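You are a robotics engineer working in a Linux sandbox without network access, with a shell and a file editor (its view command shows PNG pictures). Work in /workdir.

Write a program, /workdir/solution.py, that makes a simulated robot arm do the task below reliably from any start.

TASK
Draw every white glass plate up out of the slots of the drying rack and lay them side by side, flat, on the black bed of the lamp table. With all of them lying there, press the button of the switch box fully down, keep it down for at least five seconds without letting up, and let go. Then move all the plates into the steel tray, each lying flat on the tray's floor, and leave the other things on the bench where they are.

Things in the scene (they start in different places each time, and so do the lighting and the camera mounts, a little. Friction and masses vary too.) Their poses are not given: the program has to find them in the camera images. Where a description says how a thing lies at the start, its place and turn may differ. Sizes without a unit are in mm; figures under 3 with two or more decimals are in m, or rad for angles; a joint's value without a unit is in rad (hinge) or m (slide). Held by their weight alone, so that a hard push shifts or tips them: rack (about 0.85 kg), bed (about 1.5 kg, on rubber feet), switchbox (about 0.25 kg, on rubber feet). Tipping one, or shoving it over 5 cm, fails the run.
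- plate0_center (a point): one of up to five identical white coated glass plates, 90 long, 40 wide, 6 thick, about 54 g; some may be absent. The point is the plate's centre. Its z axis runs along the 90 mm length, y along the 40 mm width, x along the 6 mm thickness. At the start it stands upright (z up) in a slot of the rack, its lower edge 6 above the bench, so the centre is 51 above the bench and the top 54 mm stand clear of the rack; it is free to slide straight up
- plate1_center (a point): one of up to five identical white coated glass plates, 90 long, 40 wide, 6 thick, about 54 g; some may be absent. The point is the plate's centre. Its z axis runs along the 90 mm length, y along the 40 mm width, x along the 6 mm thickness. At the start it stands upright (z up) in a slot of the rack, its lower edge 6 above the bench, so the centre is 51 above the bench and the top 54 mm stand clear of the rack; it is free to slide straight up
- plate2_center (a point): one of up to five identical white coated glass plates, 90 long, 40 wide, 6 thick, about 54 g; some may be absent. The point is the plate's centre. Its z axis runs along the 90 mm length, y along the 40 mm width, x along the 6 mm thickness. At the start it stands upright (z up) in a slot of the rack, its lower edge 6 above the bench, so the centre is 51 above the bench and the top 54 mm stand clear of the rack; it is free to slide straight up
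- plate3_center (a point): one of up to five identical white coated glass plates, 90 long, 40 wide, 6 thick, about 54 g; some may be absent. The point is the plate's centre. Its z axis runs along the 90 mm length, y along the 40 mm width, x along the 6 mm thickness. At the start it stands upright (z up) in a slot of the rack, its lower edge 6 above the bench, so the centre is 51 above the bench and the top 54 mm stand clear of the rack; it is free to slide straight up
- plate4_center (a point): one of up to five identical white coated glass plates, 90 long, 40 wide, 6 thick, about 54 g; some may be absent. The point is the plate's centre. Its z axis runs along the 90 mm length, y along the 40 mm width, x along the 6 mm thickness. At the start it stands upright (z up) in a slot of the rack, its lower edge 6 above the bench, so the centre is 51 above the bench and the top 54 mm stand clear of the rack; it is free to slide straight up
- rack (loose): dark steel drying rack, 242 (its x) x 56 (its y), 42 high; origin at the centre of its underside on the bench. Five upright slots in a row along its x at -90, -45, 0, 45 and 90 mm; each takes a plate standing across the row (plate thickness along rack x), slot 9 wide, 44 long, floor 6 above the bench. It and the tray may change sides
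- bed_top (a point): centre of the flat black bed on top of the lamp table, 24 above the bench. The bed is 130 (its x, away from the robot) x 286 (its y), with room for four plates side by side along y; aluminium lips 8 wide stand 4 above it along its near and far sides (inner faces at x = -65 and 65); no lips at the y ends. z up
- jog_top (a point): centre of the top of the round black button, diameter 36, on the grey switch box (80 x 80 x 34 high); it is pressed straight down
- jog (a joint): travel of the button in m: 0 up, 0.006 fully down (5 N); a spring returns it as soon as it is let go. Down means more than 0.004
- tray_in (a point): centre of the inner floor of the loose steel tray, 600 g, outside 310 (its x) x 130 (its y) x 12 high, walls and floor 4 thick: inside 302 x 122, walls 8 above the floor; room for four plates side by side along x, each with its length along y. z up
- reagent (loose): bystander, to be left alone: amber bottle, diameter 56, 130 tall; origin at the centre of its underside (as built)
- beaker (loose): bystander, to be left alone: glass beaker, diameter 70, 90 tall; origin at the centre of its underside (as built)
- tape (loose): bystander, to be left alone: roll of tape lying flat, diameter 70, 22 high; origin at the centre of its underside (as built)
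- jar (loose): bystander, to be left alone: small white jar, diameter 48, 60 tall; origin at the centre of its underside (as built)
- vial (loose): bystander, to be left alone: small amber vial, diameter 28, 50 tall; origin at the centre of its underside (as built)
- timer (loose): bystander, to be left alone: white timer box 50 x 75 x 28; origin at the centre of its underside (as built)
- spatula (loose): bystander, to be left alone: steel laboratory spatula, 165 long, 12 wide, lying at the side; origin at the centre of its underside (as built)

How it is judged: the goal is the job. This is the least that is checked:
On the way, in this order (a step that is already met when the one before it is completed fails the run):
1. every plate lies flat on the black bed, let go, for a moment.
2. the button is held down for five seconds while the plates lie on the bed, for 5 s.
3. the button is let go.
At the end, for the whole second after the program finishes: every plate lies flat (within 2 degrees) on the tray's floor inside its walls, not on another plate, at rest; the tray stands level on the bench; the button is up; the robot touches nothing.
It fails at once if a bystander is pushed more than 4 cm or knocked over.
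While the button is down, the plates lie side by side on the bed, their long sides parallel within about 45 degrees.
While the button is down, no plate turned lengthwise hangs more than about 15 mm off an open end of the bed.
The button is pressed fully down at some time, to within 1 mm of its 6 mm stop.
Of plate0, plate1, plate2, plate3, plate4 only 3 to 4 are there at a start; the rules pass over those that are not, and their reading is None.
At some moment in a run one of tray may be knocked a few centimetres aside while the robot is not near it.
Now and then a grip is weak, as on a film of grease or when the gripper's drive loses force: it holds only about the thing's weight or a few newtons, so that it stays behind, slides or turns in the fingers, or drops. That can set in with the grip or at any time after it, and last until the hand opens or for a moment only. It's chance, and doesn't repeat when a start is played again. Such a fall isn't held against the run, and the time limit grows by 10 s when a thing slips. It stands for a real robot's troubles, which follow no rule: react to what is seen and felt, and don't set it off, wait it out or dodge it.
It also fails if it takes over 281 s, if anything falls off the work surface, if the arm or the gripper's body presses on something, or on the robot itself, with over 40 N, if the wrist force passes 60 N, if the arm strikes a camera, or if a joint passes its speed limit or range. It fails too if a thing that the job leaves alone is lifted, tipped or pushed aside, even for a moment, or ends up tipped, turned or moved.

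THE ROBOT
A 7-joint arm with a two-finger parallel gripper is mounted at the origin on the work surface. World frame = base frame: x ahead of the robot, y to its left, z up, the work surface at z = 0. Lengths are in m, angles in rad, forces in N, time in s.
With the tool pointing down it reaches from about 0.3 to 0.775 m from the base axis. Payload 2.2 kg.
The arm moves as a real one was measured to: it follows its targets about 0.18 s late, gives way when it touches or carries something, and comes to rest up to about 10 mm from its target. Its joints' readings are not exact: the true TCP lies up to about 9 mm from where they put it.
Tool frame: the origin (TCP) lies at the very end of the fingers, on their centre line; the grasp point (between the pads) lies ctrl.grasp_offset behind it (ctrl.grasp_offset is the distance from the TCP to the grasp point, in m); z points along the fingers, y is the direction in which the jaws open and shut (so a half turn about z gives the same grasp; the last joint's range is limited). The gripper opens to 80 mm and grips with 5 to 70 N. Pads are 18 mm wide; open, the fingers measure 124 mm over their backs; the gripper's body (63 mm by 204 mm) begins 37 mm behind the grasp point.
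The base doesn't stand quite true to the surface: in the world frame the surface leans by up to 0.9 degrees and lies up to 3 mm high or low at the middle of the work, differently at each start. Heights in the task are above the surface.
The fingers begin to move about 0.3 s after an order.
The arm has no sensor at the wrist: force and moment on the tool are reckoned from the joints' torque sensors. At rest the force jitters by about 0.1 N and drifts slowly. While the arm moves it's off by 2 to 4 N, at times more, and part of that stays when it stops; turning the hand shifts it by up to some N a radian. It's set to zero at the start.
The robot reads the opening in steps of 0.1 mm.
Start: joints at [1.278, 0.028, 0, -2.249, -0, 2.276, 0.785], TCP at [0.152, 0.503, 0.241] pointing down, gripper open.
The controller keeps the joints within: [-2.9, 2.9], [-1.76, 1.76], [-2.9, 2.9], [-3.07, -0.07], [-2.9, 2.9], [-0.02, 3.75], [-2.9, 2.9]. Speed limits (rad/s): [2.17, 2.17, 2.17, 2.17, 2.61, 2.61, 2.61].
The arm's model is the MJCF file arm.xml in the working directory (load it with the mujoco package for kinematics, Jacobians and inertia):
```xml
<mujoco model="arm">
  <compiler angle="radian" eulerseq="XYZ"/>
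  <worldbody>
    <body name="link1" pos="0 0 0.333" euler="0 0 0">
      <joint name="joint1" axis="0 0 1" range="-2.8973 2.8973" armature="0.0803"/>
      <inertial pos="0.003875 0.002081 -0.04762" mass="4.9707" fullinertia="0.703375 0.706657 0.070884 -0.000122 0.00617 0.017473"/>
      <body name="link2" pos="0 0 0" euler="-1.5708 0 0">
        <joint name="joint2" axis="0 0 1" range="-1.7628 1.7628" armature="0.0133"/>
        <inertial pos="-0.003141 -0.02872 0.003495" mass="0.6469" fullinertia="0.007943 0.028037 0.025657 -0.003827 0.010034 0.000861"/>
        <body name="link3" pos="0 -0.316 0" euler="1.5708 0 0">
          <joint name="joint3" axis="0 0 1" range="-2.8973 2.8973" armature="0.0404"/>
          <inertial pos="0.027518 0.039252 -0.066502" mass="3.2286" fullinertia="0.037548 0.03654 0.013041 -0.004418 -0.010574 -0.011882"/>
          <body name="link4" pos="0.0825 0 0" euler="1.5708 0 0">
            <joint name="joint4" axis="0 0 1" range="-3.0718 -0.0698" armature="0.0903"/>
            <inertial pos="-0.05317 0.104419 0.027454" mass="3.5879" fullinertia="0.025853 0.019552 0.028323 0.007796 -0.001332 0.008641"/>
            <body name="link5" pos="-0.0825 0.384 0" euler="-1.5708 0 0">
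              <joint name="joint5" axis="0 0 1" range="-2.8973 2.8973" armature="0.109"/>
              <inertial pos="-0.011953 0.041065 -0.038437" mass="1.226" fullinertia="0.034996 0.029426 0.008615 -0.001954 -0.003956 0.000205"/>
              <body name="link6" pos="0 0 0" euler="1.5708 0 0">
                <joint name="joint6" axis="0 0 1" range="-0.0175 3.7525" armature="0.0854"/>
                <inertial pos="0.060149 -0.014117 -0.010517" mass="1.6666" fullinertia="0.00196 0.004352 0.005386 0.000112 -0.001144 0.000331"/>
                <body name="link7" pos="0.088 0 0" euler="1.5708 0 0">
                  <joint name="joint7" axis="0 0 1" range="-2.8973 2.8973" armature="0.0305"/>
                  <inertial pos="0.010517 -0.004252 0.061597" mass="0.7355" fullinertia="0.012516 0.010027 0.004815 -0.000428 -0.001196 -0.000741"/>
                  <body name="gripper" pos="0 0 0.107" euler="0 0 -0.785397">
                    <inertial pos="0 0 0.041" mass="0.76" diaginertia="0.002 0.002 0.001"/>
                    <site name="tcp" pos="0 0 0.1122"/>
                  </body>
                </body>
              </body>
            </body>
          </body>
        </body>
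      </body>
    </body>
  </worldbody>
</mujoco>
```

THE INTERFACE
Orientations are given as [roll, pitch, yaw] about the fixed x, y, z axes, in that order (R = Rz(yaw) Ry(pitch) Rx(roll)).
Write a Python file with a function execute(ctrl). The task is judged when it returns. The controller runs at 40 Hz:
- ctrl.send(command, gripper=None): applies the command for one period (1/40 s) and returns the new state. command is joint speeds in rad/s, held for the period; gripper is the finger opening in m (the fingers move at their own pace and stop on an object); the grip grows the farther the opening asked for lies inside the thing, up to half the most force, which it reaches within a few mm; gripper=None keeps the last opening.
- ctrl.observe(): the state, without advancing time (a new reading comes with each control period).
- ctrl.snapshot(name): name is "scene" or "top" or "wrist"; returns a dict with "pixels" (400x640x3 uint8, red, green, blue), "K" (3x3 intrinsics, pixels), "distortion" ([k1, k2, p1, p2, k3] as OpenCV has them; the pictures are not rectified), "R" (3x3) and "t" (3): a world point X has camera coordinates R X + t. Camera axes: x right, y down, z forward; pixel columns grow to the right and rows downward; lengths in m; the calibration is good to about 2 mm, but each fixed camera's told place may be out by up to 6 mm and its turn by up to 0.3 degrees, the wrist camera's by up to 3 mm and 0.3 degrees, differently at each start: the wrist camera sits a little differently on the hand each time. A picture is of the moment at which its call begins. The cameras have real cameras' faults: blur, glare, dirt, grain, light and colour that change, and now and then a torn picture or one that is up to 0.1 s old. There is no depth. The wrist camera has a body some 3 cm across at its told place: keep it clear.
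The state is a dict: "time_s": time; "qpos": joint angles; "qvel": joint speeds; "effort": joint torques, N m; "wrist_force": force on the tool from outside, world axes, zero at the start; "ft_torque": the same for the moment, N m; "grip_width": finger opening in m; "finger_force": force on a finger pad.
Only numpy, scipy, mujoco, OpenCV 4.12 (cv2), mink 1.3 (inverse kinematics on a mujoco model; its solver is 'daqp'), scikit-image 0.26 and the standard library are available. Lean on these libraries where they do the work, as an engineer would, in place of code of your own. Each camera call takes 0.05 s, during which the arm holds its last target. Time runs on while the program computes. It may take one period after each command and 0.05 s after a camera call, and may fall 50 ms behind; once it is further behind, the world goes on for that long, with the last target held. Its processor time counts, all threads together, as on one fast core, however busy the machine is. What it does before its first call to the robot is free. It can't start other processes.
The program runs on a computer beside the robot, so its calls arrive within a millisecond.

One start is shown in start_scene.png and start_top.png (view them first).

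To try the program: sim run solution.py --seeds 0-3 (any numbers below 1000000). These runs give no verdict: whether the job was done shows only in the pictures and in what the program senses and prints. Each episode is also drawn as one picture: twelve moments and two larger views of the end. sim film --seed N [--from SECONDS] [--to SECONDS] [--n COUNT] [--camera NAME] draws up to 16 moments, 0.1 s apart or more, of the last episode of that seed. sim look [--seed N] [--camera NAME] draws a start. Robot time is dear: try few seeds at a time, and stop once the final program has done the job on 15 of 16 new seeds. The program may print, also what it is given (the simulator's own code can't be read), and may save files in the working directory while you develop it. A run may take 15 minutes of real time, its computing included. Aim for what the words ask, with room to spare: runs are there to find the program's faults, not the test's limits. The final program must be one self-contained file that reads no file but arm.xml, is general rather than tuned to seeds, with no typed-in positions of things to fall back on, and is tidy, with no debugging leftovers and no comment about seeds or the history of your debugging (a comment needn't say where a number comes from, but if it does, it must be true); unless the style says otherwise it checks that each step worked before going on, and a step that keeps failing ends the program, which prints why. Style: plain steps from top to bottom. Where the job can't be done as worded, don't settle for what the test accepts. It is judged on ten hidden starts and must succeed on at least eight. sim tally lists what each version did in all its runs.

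View /workdir/start_scene.png

View /workdir/start_top.png

```bash
cd /workdir; ls -la; sim --help; sim run --help; sim look --help; sim film --help; nproc; python3 -V
```

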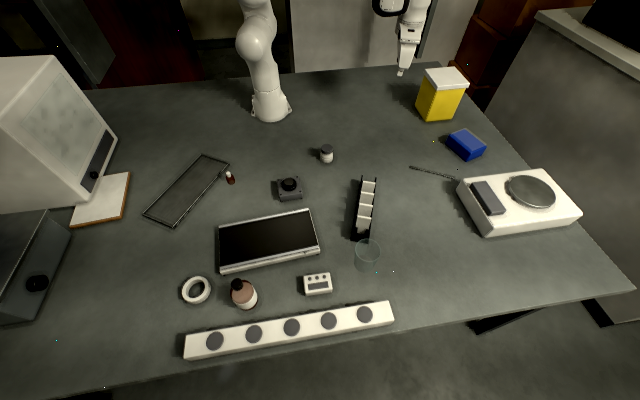

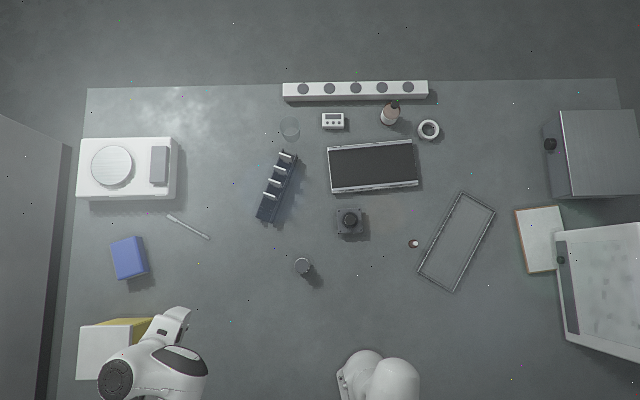

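```text
total 616
drwxr-xr-x  3 agent agent   4096 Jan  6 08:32 .
drwxr-xr-x 23 root  root    4096 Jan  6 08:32 ..
-rw-r--r--  1 agent agent   2544 Jan  1  1970 arm.xml
drwxr-xr-x  2 agent agent   4096 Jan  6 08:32 pics
-rw-r--r--  1 agent agent 270540 Jan  1  1970 start_scene.png
-rw-r--r--  1 agent agent 336041 Jan  1  1970 start_top.png
usage: sim [-h] {run,look,film,tally} ...

positional arguments:
  {run,look,film,tally}

options:
  -h, --help            show this help message and exit
usage: sim run [-h] [--seeds SEEDS] [--film] program

positional arguments:
  program

options:
  -h, --help     show this help message and exit
  --seeds SEEDS
  --film
usage: sim look [-h] [--seed SEED] [--camera CAMERA]

options:
  -h, --help       show this help message and exit
  --seed SEED
  --camera CAMERA
usage: sim film [-h] [--seed SEED] [--from START] [--to STOP] [--n N]
                [--camera CAMERA]

options:
  -h, --help       show this help message and exit
  --seed SEED
  --from START
  --to STOP
  --n N
  --camera CAMERA
4
Python 3.13.15
```

```bash
cd /workdir; for s in 0 1 2 3; do sim look --seed $s --camera top; done; sim look --seed 0 --camera wrist; sim look --seed 0; ls pics; sim tally
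```

```text
picture: /workdir/pics/look_1.png
picture: /workdir/pics/look_2.png
picture: /workdir/pics/look_3.png
picture: /workdir/pics/look_4.png
picture: /workdir/pics/look_5.png
picture: /workdir/pics/look_6.png
look_1.png
look_2.png
look_3.png
look_4.png
look_5.png
look_6.png
no runs yet
```

```bash
cd /workdir; mkdir -p data; cat > grab.py <<'E'
import numpy as np, pickle, time, os
def execute(ctrl):
    d={n:[ctrl.snapshot(n) for _ in range(3)] for n in ("top","scene","wrist")}
    d['s']=ctrl.observe()
    k=len(os.listdir('/workdir/data'))
    pickle.dump(d,open(f'/workdir/data/g{time.time_ns()}.pkl','wb'))
    np.set_printoptions(precision=4,suppress=True)
    print(ctrl.grasp_offset, d['s'], [a for a in dir(ctrl) if a[0]!='_'])
    for n in ("top","scene","wrist"):
        c=d[n][0]; R=np.array(c['R']);print(n,c['K'],c['distortion'],R,-R.T@c['t'])
E
sim run grab.py --seeds 0-1; ls data; python3 -c "
import cv2,numpy as np
a=[cv2.imread(f'pics/look_{i}.png') for i in range(1,7)]
print([x.shape for x in a])
cv2.imwrite('m.png',np.vstack([np.hstack(a[i:i+2]) for i in (0,2,4)]))"
```

View /workdir/m.png

```text
seed 0: ran (1.75 s)
  peaks (forces smoothed over 0.04 s; joint_speed as a share of its limit): {'wrist_N': 0.04, 'joint_speed': 0.0}
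  printed:
    0.0088 {'time_s': 0.45, 'qpos': array([ 1.2779,  0.0265,  0.    , -2.2481, -0.    ,  2.276 ,  0.7854]), 'qvel': array([-0.0003, -0.0011, -0.0003, -0.0001, -0.0003,  0.001 ,  0.0006]), 'effort': array([ -0.1234, -29.0646,  -0.037 ,  20.7385,   0.4747,   2.2553,
             0.1479]), 'wrist_force': array([-0.0184, -0.3258,  0.0767]), 'ft_torque': array([-0.0557,  0.0125,  0.0149]), 'finger_force': 0.0, 'grip_width': 0.080475} ['PlanningError', 'grasp_offset', 'observe', 'send', 'snapshot']
    top [[366.73   0.   320.78]
     [  0.   366.79 191.74]
     [  0.     0.     1.  ]] [-0.0328  0.0366 -0.0002  0.     -0.0126] [[-0.0255 -0.9996 -0.0105]
     [-0.9777  0.0271 -0.2083]
     [ 0.2085  0.005  -0.978 ]] [0.3387 0.1128 1.1837]
    scene [[274.    0.  319.5]
     [  0.  274.  199.5]
     [  0.    0.    1. ]] [-0.0076  0.0103  0.      0.      0.    ] [[ 0.1685  0.9856  0.013 ]
     [ 0.798  -0.1286 -0.5888]
     [-0.5787  0.1096 -0.8082]] [1.0782 0.0362 0.7789]
    wrist [[392.2    0.   318.51]
     [  0.   391.69 200.44]
     [  0.     0.     1.  ]] [-0.0556  0.0638 -0.0003  0.0003 -0.022 ] [[ 0.9576 -0.2881  0.0011]
     [-0.2745 -0.9112  0.3074]
     [-0.0875 -0.2946 -0.9516]] [0.1716 0.565  0.3333]
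seed 1: ran (1.75 s)
  peaks (forces smoothed over 0.04 s; joint_speed as a share of its limit): {'wrist_N': 0.04, 'joint_speed': 0.0}
  printed:
    0.0088 {'time_s': 0.45, 'qpos': array([ 1.2779,  0.0266,  0.0001, -2.2481, -0.    ,  2.276 ,  0.7854]), 'qvel': array([-0.0007, -0.0003,  0.0001,  0.0001,  0.0005,  0.0005,  0.0003]), 'effort': array([ -0.391 , -28.7857,  -0.3411,  20.6304,   0.4539,   2.2468,
             0.1907]), 'wrist_force': array([-0.033 ,  0.1865,  0.1162]), 'ft_torque': array([-0.0035, -0.0013,  0.0141]), 'finger_force': 0.0, 'grip_width': 0.080475} ['PlanningError', 'grasp_offset', 'observe', 'send', 'snapshot']
    top [[366.73   0.   320.78]
     [  0.   366.79 191.74]
     [  0.     0.     1.  ]] [-0.0328  0.0366 -0.0002  0.     -0.0126] [[-0.0401 -0.9992 -0.0083]
     [-0.9781  0.0409 -0.2042]
     [ 0.2044 -0.0001 -0.9789]] [0.3359 0.1342 1.205 ]
    scene [[274.    0.  319.5]
     [  0.  274.  199.5]
     [  0.    0.    1. ]] [-0.0076  0.0103  0.      0.      0.    ] [[ 0.2223  0.975   0.0034]
     [ 0.7651 -0.1723 -0.6205]
     [-0.6043  0.1406 -0.7842]] [1.0899 0.0219 0.7323]
    wrist [[392.2    0.   318.51]
     [  0.   391.69 200.44]
     [  0.     0.     1.  ]] [-0.0556  0.0638 -0.0003  0.0003 -0.022 ] [[ 0.9576 -0.288   0.0011]
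     [-0.2744 -0.9112  0.3074]
     [-0.0875 -0.2947 -0.9516]] [0.1715 0.565  0.3333]
2 run
g1799224462568876025.pkl
g1799224462613493897.pkl
[(400, 640, 3), (400, 640, 3), (400, 640, 3), (400, 640, 3), (400, 640, 3), (400, 640, 3)]
```

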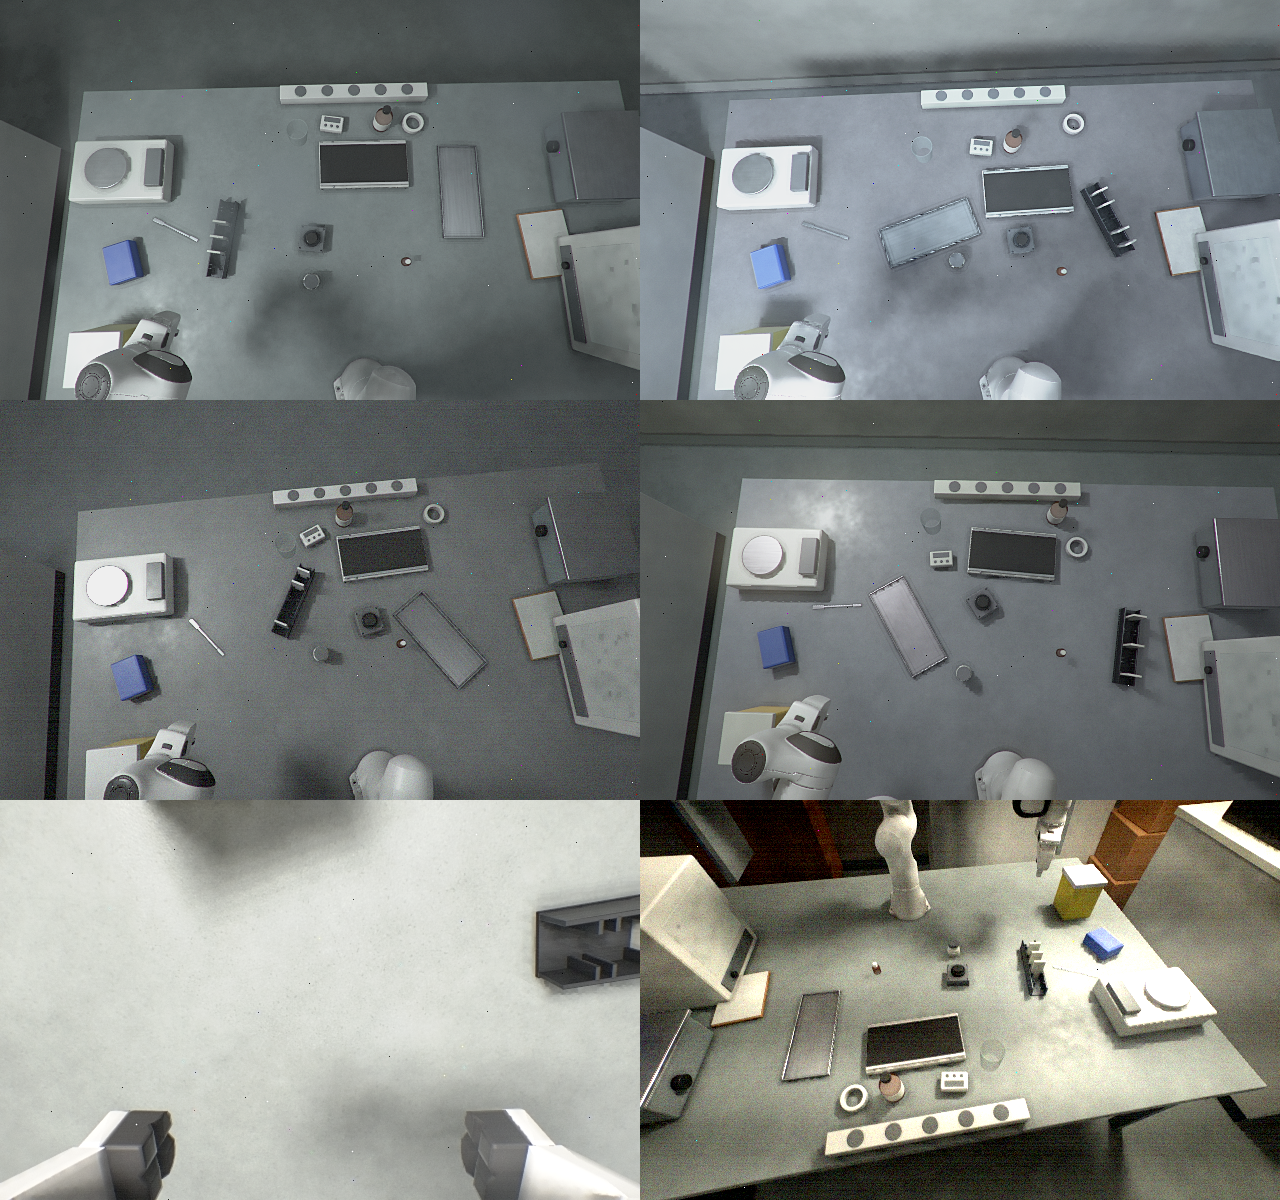

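```bash
cd /workdir; rm pics/look_*; for s in $(seq 4 35); do sim look --seed $s --camera top | awk '{print $2}'; done > l.txt; python3 -c "
import cv2,numpy as np
a=[cv2.resize(cv2.imread(l.strip())[80:330,150:550],None,fx=1.2,fy=1.2) for l in open('l.txt')]
for i,x in enumerate(a): cv2.putText(x,str(i+4),(5,20),0,.7,(0,255,255),2)
for k in (0,1): cv2.imwrite(f'm{k}.png',np.vstack([np.hstack(a[16*k+i:16*k+i+4]) for i in (0,4,8,12)]))"
```

View /workdir/m0.png

View /workdir/m1.png

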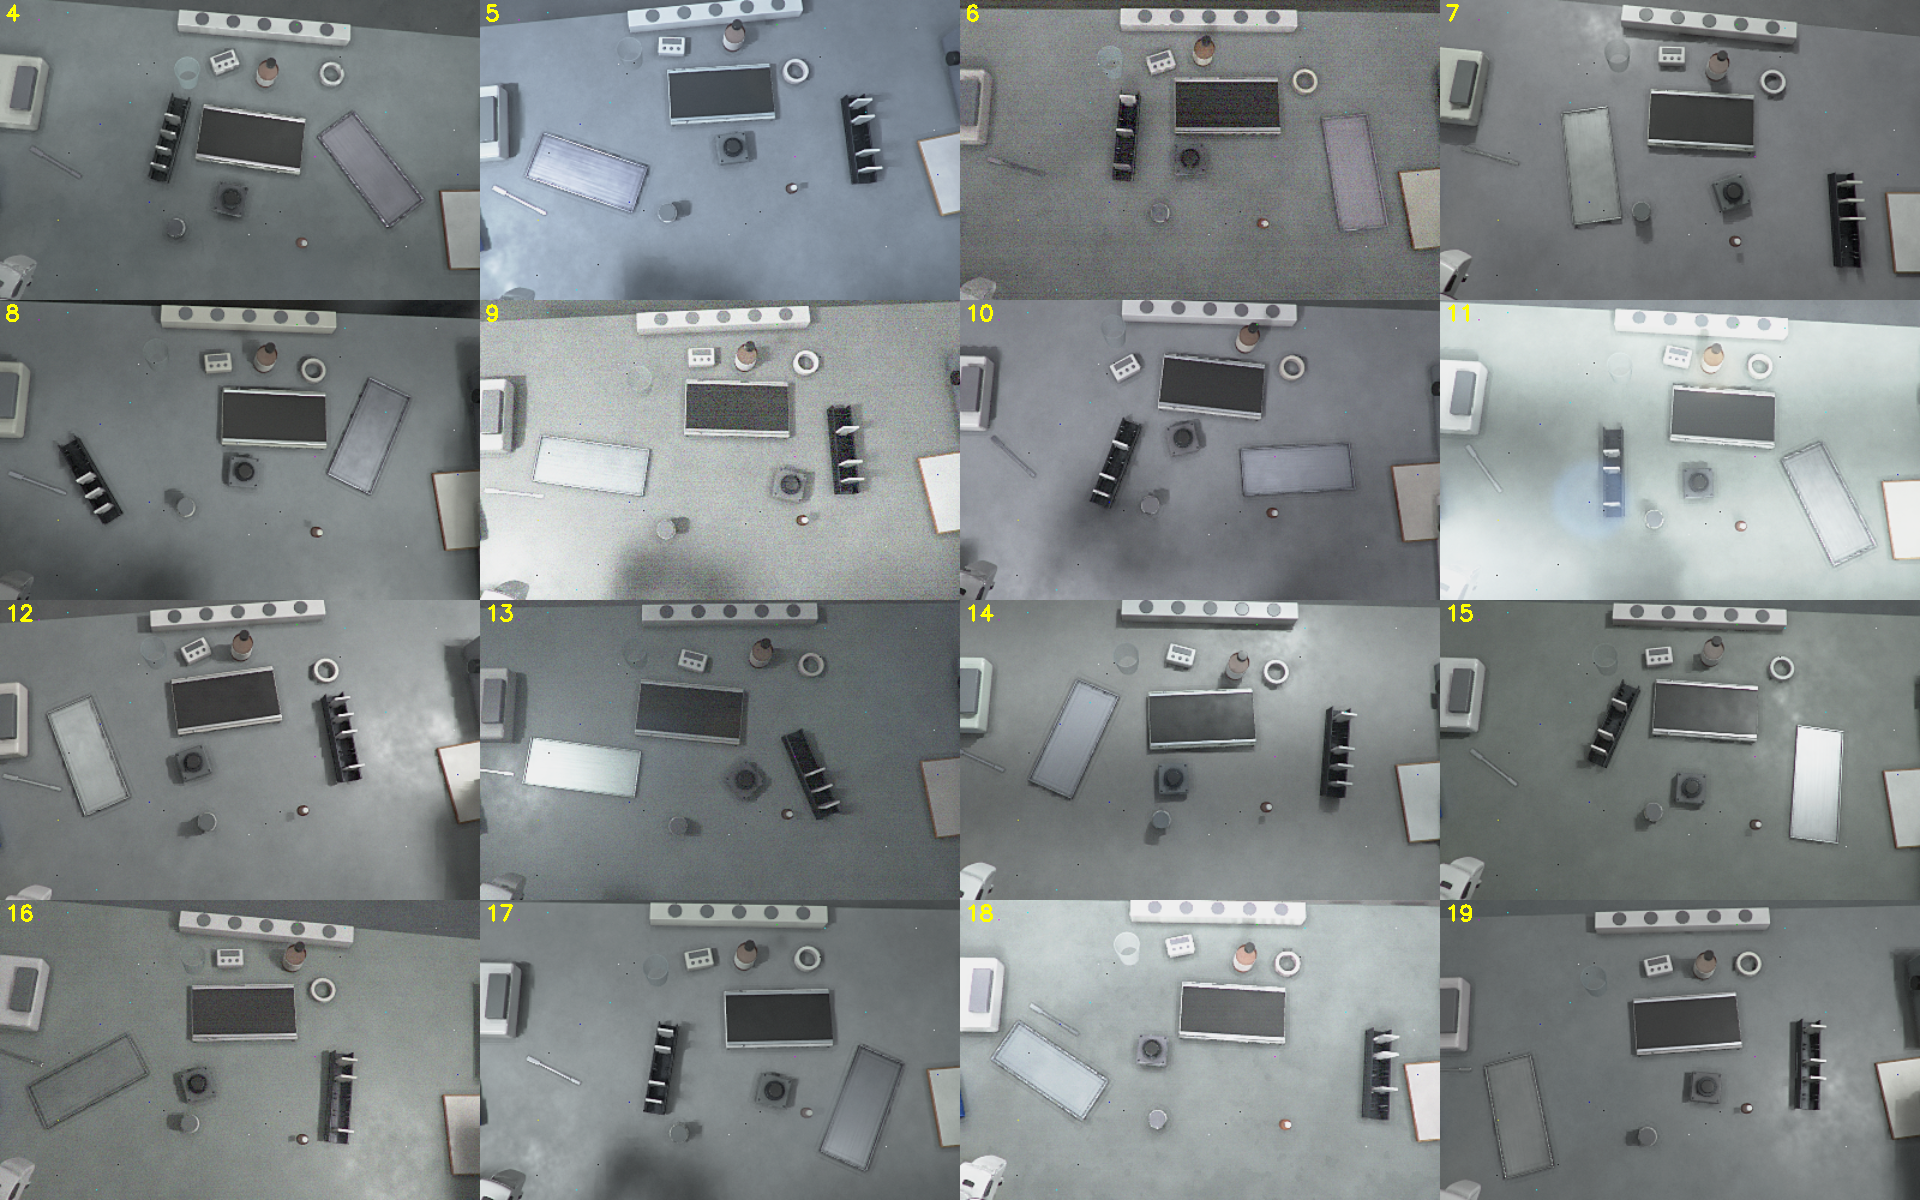

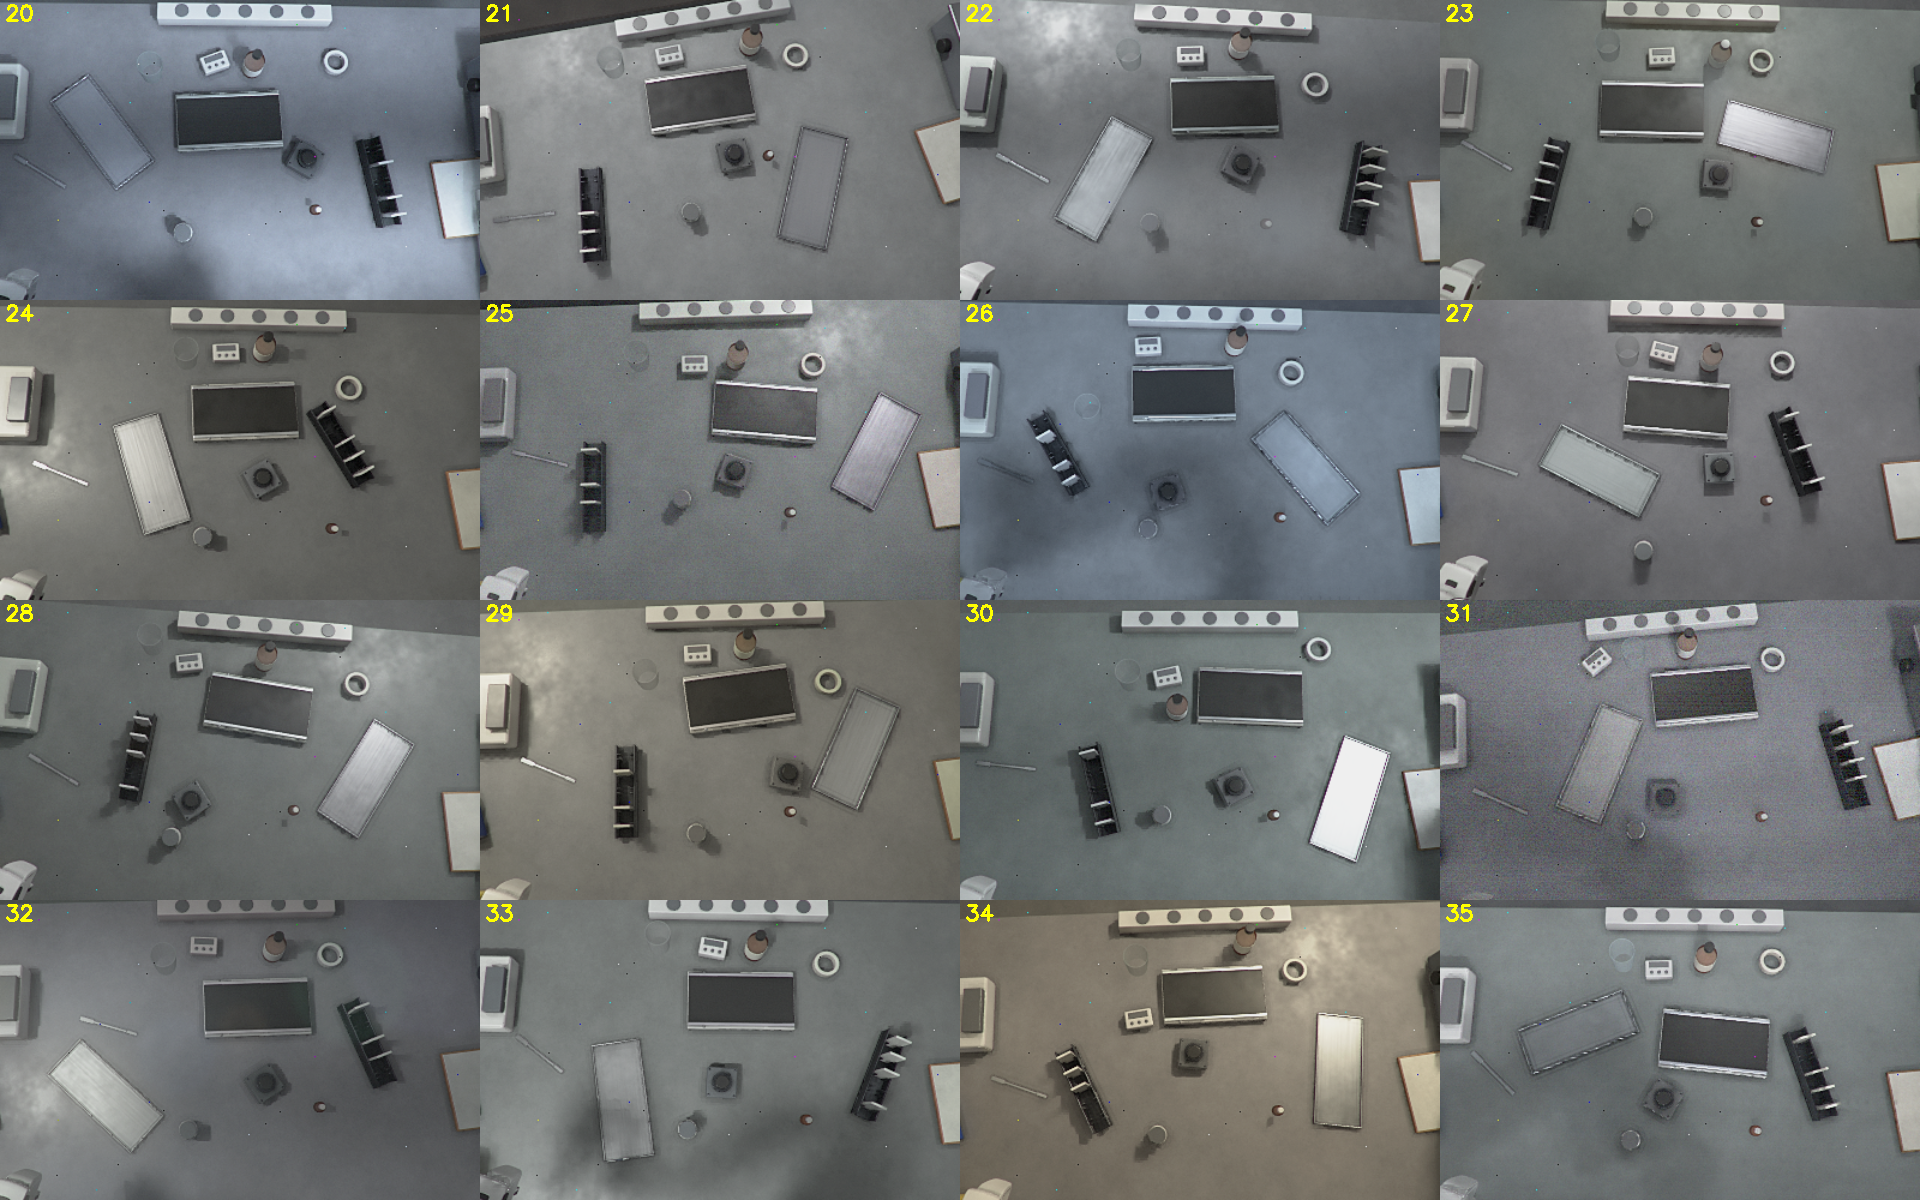

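```bash
cd /workdir; rm data/*; cat > grab.py <<'E'
import numpy as np, pickle, time
def execute(ctrl):
    d={n:[ctrl.snapshot(n) for _ in range(5)] for n in ("top","scene")}
    d['wrist']=[ctrl.snapshot('wrist') for _ in range(3)]
    d['s']=ctrl.observe()
    f=f'/workdir/data/g{time.time_ns()}.pkl'
    pickle.dump(d,open(f,'wb')); print(f)
E
cat > ren.py <<'E'
import sys,re,os
seed=None
for l in sys.stdin:
    m=re.match(r'seed (\d+)',l)
    if m: seed=m.group(1)
    m=re.search(r'(/workdir/data/g\d+.pkl)',l)
    if m: os.rename(m.group(1),f'/workdir/data/{sys.argv[1]}{seed}.pkl')
    else: print(l,end='')
E
sim run grab.py --seeds 0-33 | python3 ren.py f >/dev/null; ls data pics | head -80
cat > reach.py <<'E'
import numpy as np, mujoco, mink
from scipy.spatial.transform import Rotation as Ro
m=mujoco.MjModel.from_xml_path('arm.xml'); m.jnt_range[:,0]+=.12; m.jnt_range[:,1]-=.12
c=mink.Configuration(m); ft=mink.FrameTask('tcp','site',1,0.3,lm_damping=.05); pt=mink.PostureTask(m,1e-3); lim=[mink.ConfigurationLimit(m)]
def ik(p,R,q):
    c.update(q); pt.set_target(q); ft.set_target(mink.SE3.from_rotation_and_translation(mink.SO3.from_matrix(R),p))
    for i in range(60):
        c.integrate_inplace(mink.solve_ik(c,[ft,pt],1,'daqp',1e-4,limits=lim),1)
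        if np.linalg.norm(ft.compute_error(c))<1e-3: return c.q.copy()
c.update(np.array([1.2779,0.0265,0,-2.2481,0,2.276,.7854])); T=c.get_transform_frame_to_world('tcp','site').as_matrix(); print(T)
import pickle; w=pickle.load(open('data/f0.pkl','rb'))['wrist'][0]; print(T[:3,:3].T@(-w['R'].T@w['t']-T[:3,3]), w['R']@T[:3,:3])
def rot(az,t): return Ro.from_euler('z',az).as_matrix()@np.diag([1,-1,-1.])@Ro.from_euler('y',-t).as_matrix()
for a in (25,33):
 for rel in (-75,-60,-45,-30,-15,0,30,45,60,75):
  s=''
  for flip in (0,1):
   for r in np.arange(.36,.82,.03):
    ok=any(ik(np.array([r,0,.08]),rot(np.radians(rel)+flip*np.pi,np.radians(a)),np.array([q1,.3,-q1,-2,0,2.3,q7])) is not None for q7 in ((.8,) if not flip else (-2.3,2.6)) for q1 in (0,-.6,.6))
    s+='#' if ok else '.'
   s+='  '
  print(a,rel,s)
print(rot(0,.5))
E
python3 reach.py
```

```text
data:
f0.pkl
f1.pkl
f10.pkl
f11.pkl
f12.pkl
f13.pkl
f14.pkl
f15.pkl
f16.pkl
f17.pkl
f18.pkl
f19.pkl
f2.pkl
f20.pkl
f21.pkl
f22.pkl
f23.pkl
f24.pkl
f25.pkl
f26.pkl
f27.pkl
f28.pkl
f29.pkl
f3.pkl
f30.pkl
f31.pkl
f32.pkl
f33.pkl
f4.pkl
f5.pkl
f6.pkl
f7.pkl
f8.pkl
f9.pkl

pics:
look_10.png
look_11.png
look_12.png
look_13.png
look_14.png
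look_15.png
look_16.png
look_17.png
look_18.png
look_19.png
look_20.png
look_21.png
look_22.png
look_23.png
look_24.png
look_25.png
look_26.png
look_27.png
look_28.png
look_29.png
look_30.png
look_31.png
look_32.png
look_33.png
look_34.png
look_35.png
look_36.png
look_37.png
look_38.png
look_7.png
look_8.png
look_9.png
[[ 2.88729190e-01  9.57410725e-01  3.97186036e-04  1.51663254e-01]
 [ 9.57409784e-01 -2.88729463e-01  1.34249615e-03  5.02924289e-01]
 [ 1.39999952e-03 -7.34802725e-06 -9.99999020e-01  2.42028402e-01]
 [ 0.00000000e+00  0.00000000e+00  0.00000000e+00  1.00000000e+00]]
[ 0.06533252  0.00112822 -0.09116914] [[ 6.88189988e-04  9.99999098e-01 -1.15366130e-03]
 [-9.51161942e-01  2.98454157e-04 -3.08692194e-01]
 [-3.08691571e-01  1.30975760e-03  9.51161289e-01]]
25 -75 ##############..  ################  
25 -60 ##############..  ################  
25 -45 #############...  ################  
25 -30 ############....  ################  
25 -15 ############....  ################  
25 0 ############....  ################  
25 30 ############....  ################  
25 45 #############...  ################  
25 60 ##############..  ################  
25 75 ##############..  ################  
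33 -75 ##############..  ################  
33 -60 #############...  ################  
33 -45 ############....  ################  
33 -30 ############....  ################  
33 -15 ###########.....  ################  
33 0 ###########.....  ################  
33 30 ############....  ################  
33 45 ############....  ################  
33 60 #############...  ################  
33 75 ##############..  ################  
[[ 0.87758256  0.         -0.47942554]
 [ 0.         -1.          0.        ]
 [-0.47942554  0.         -0.87758256]]
```

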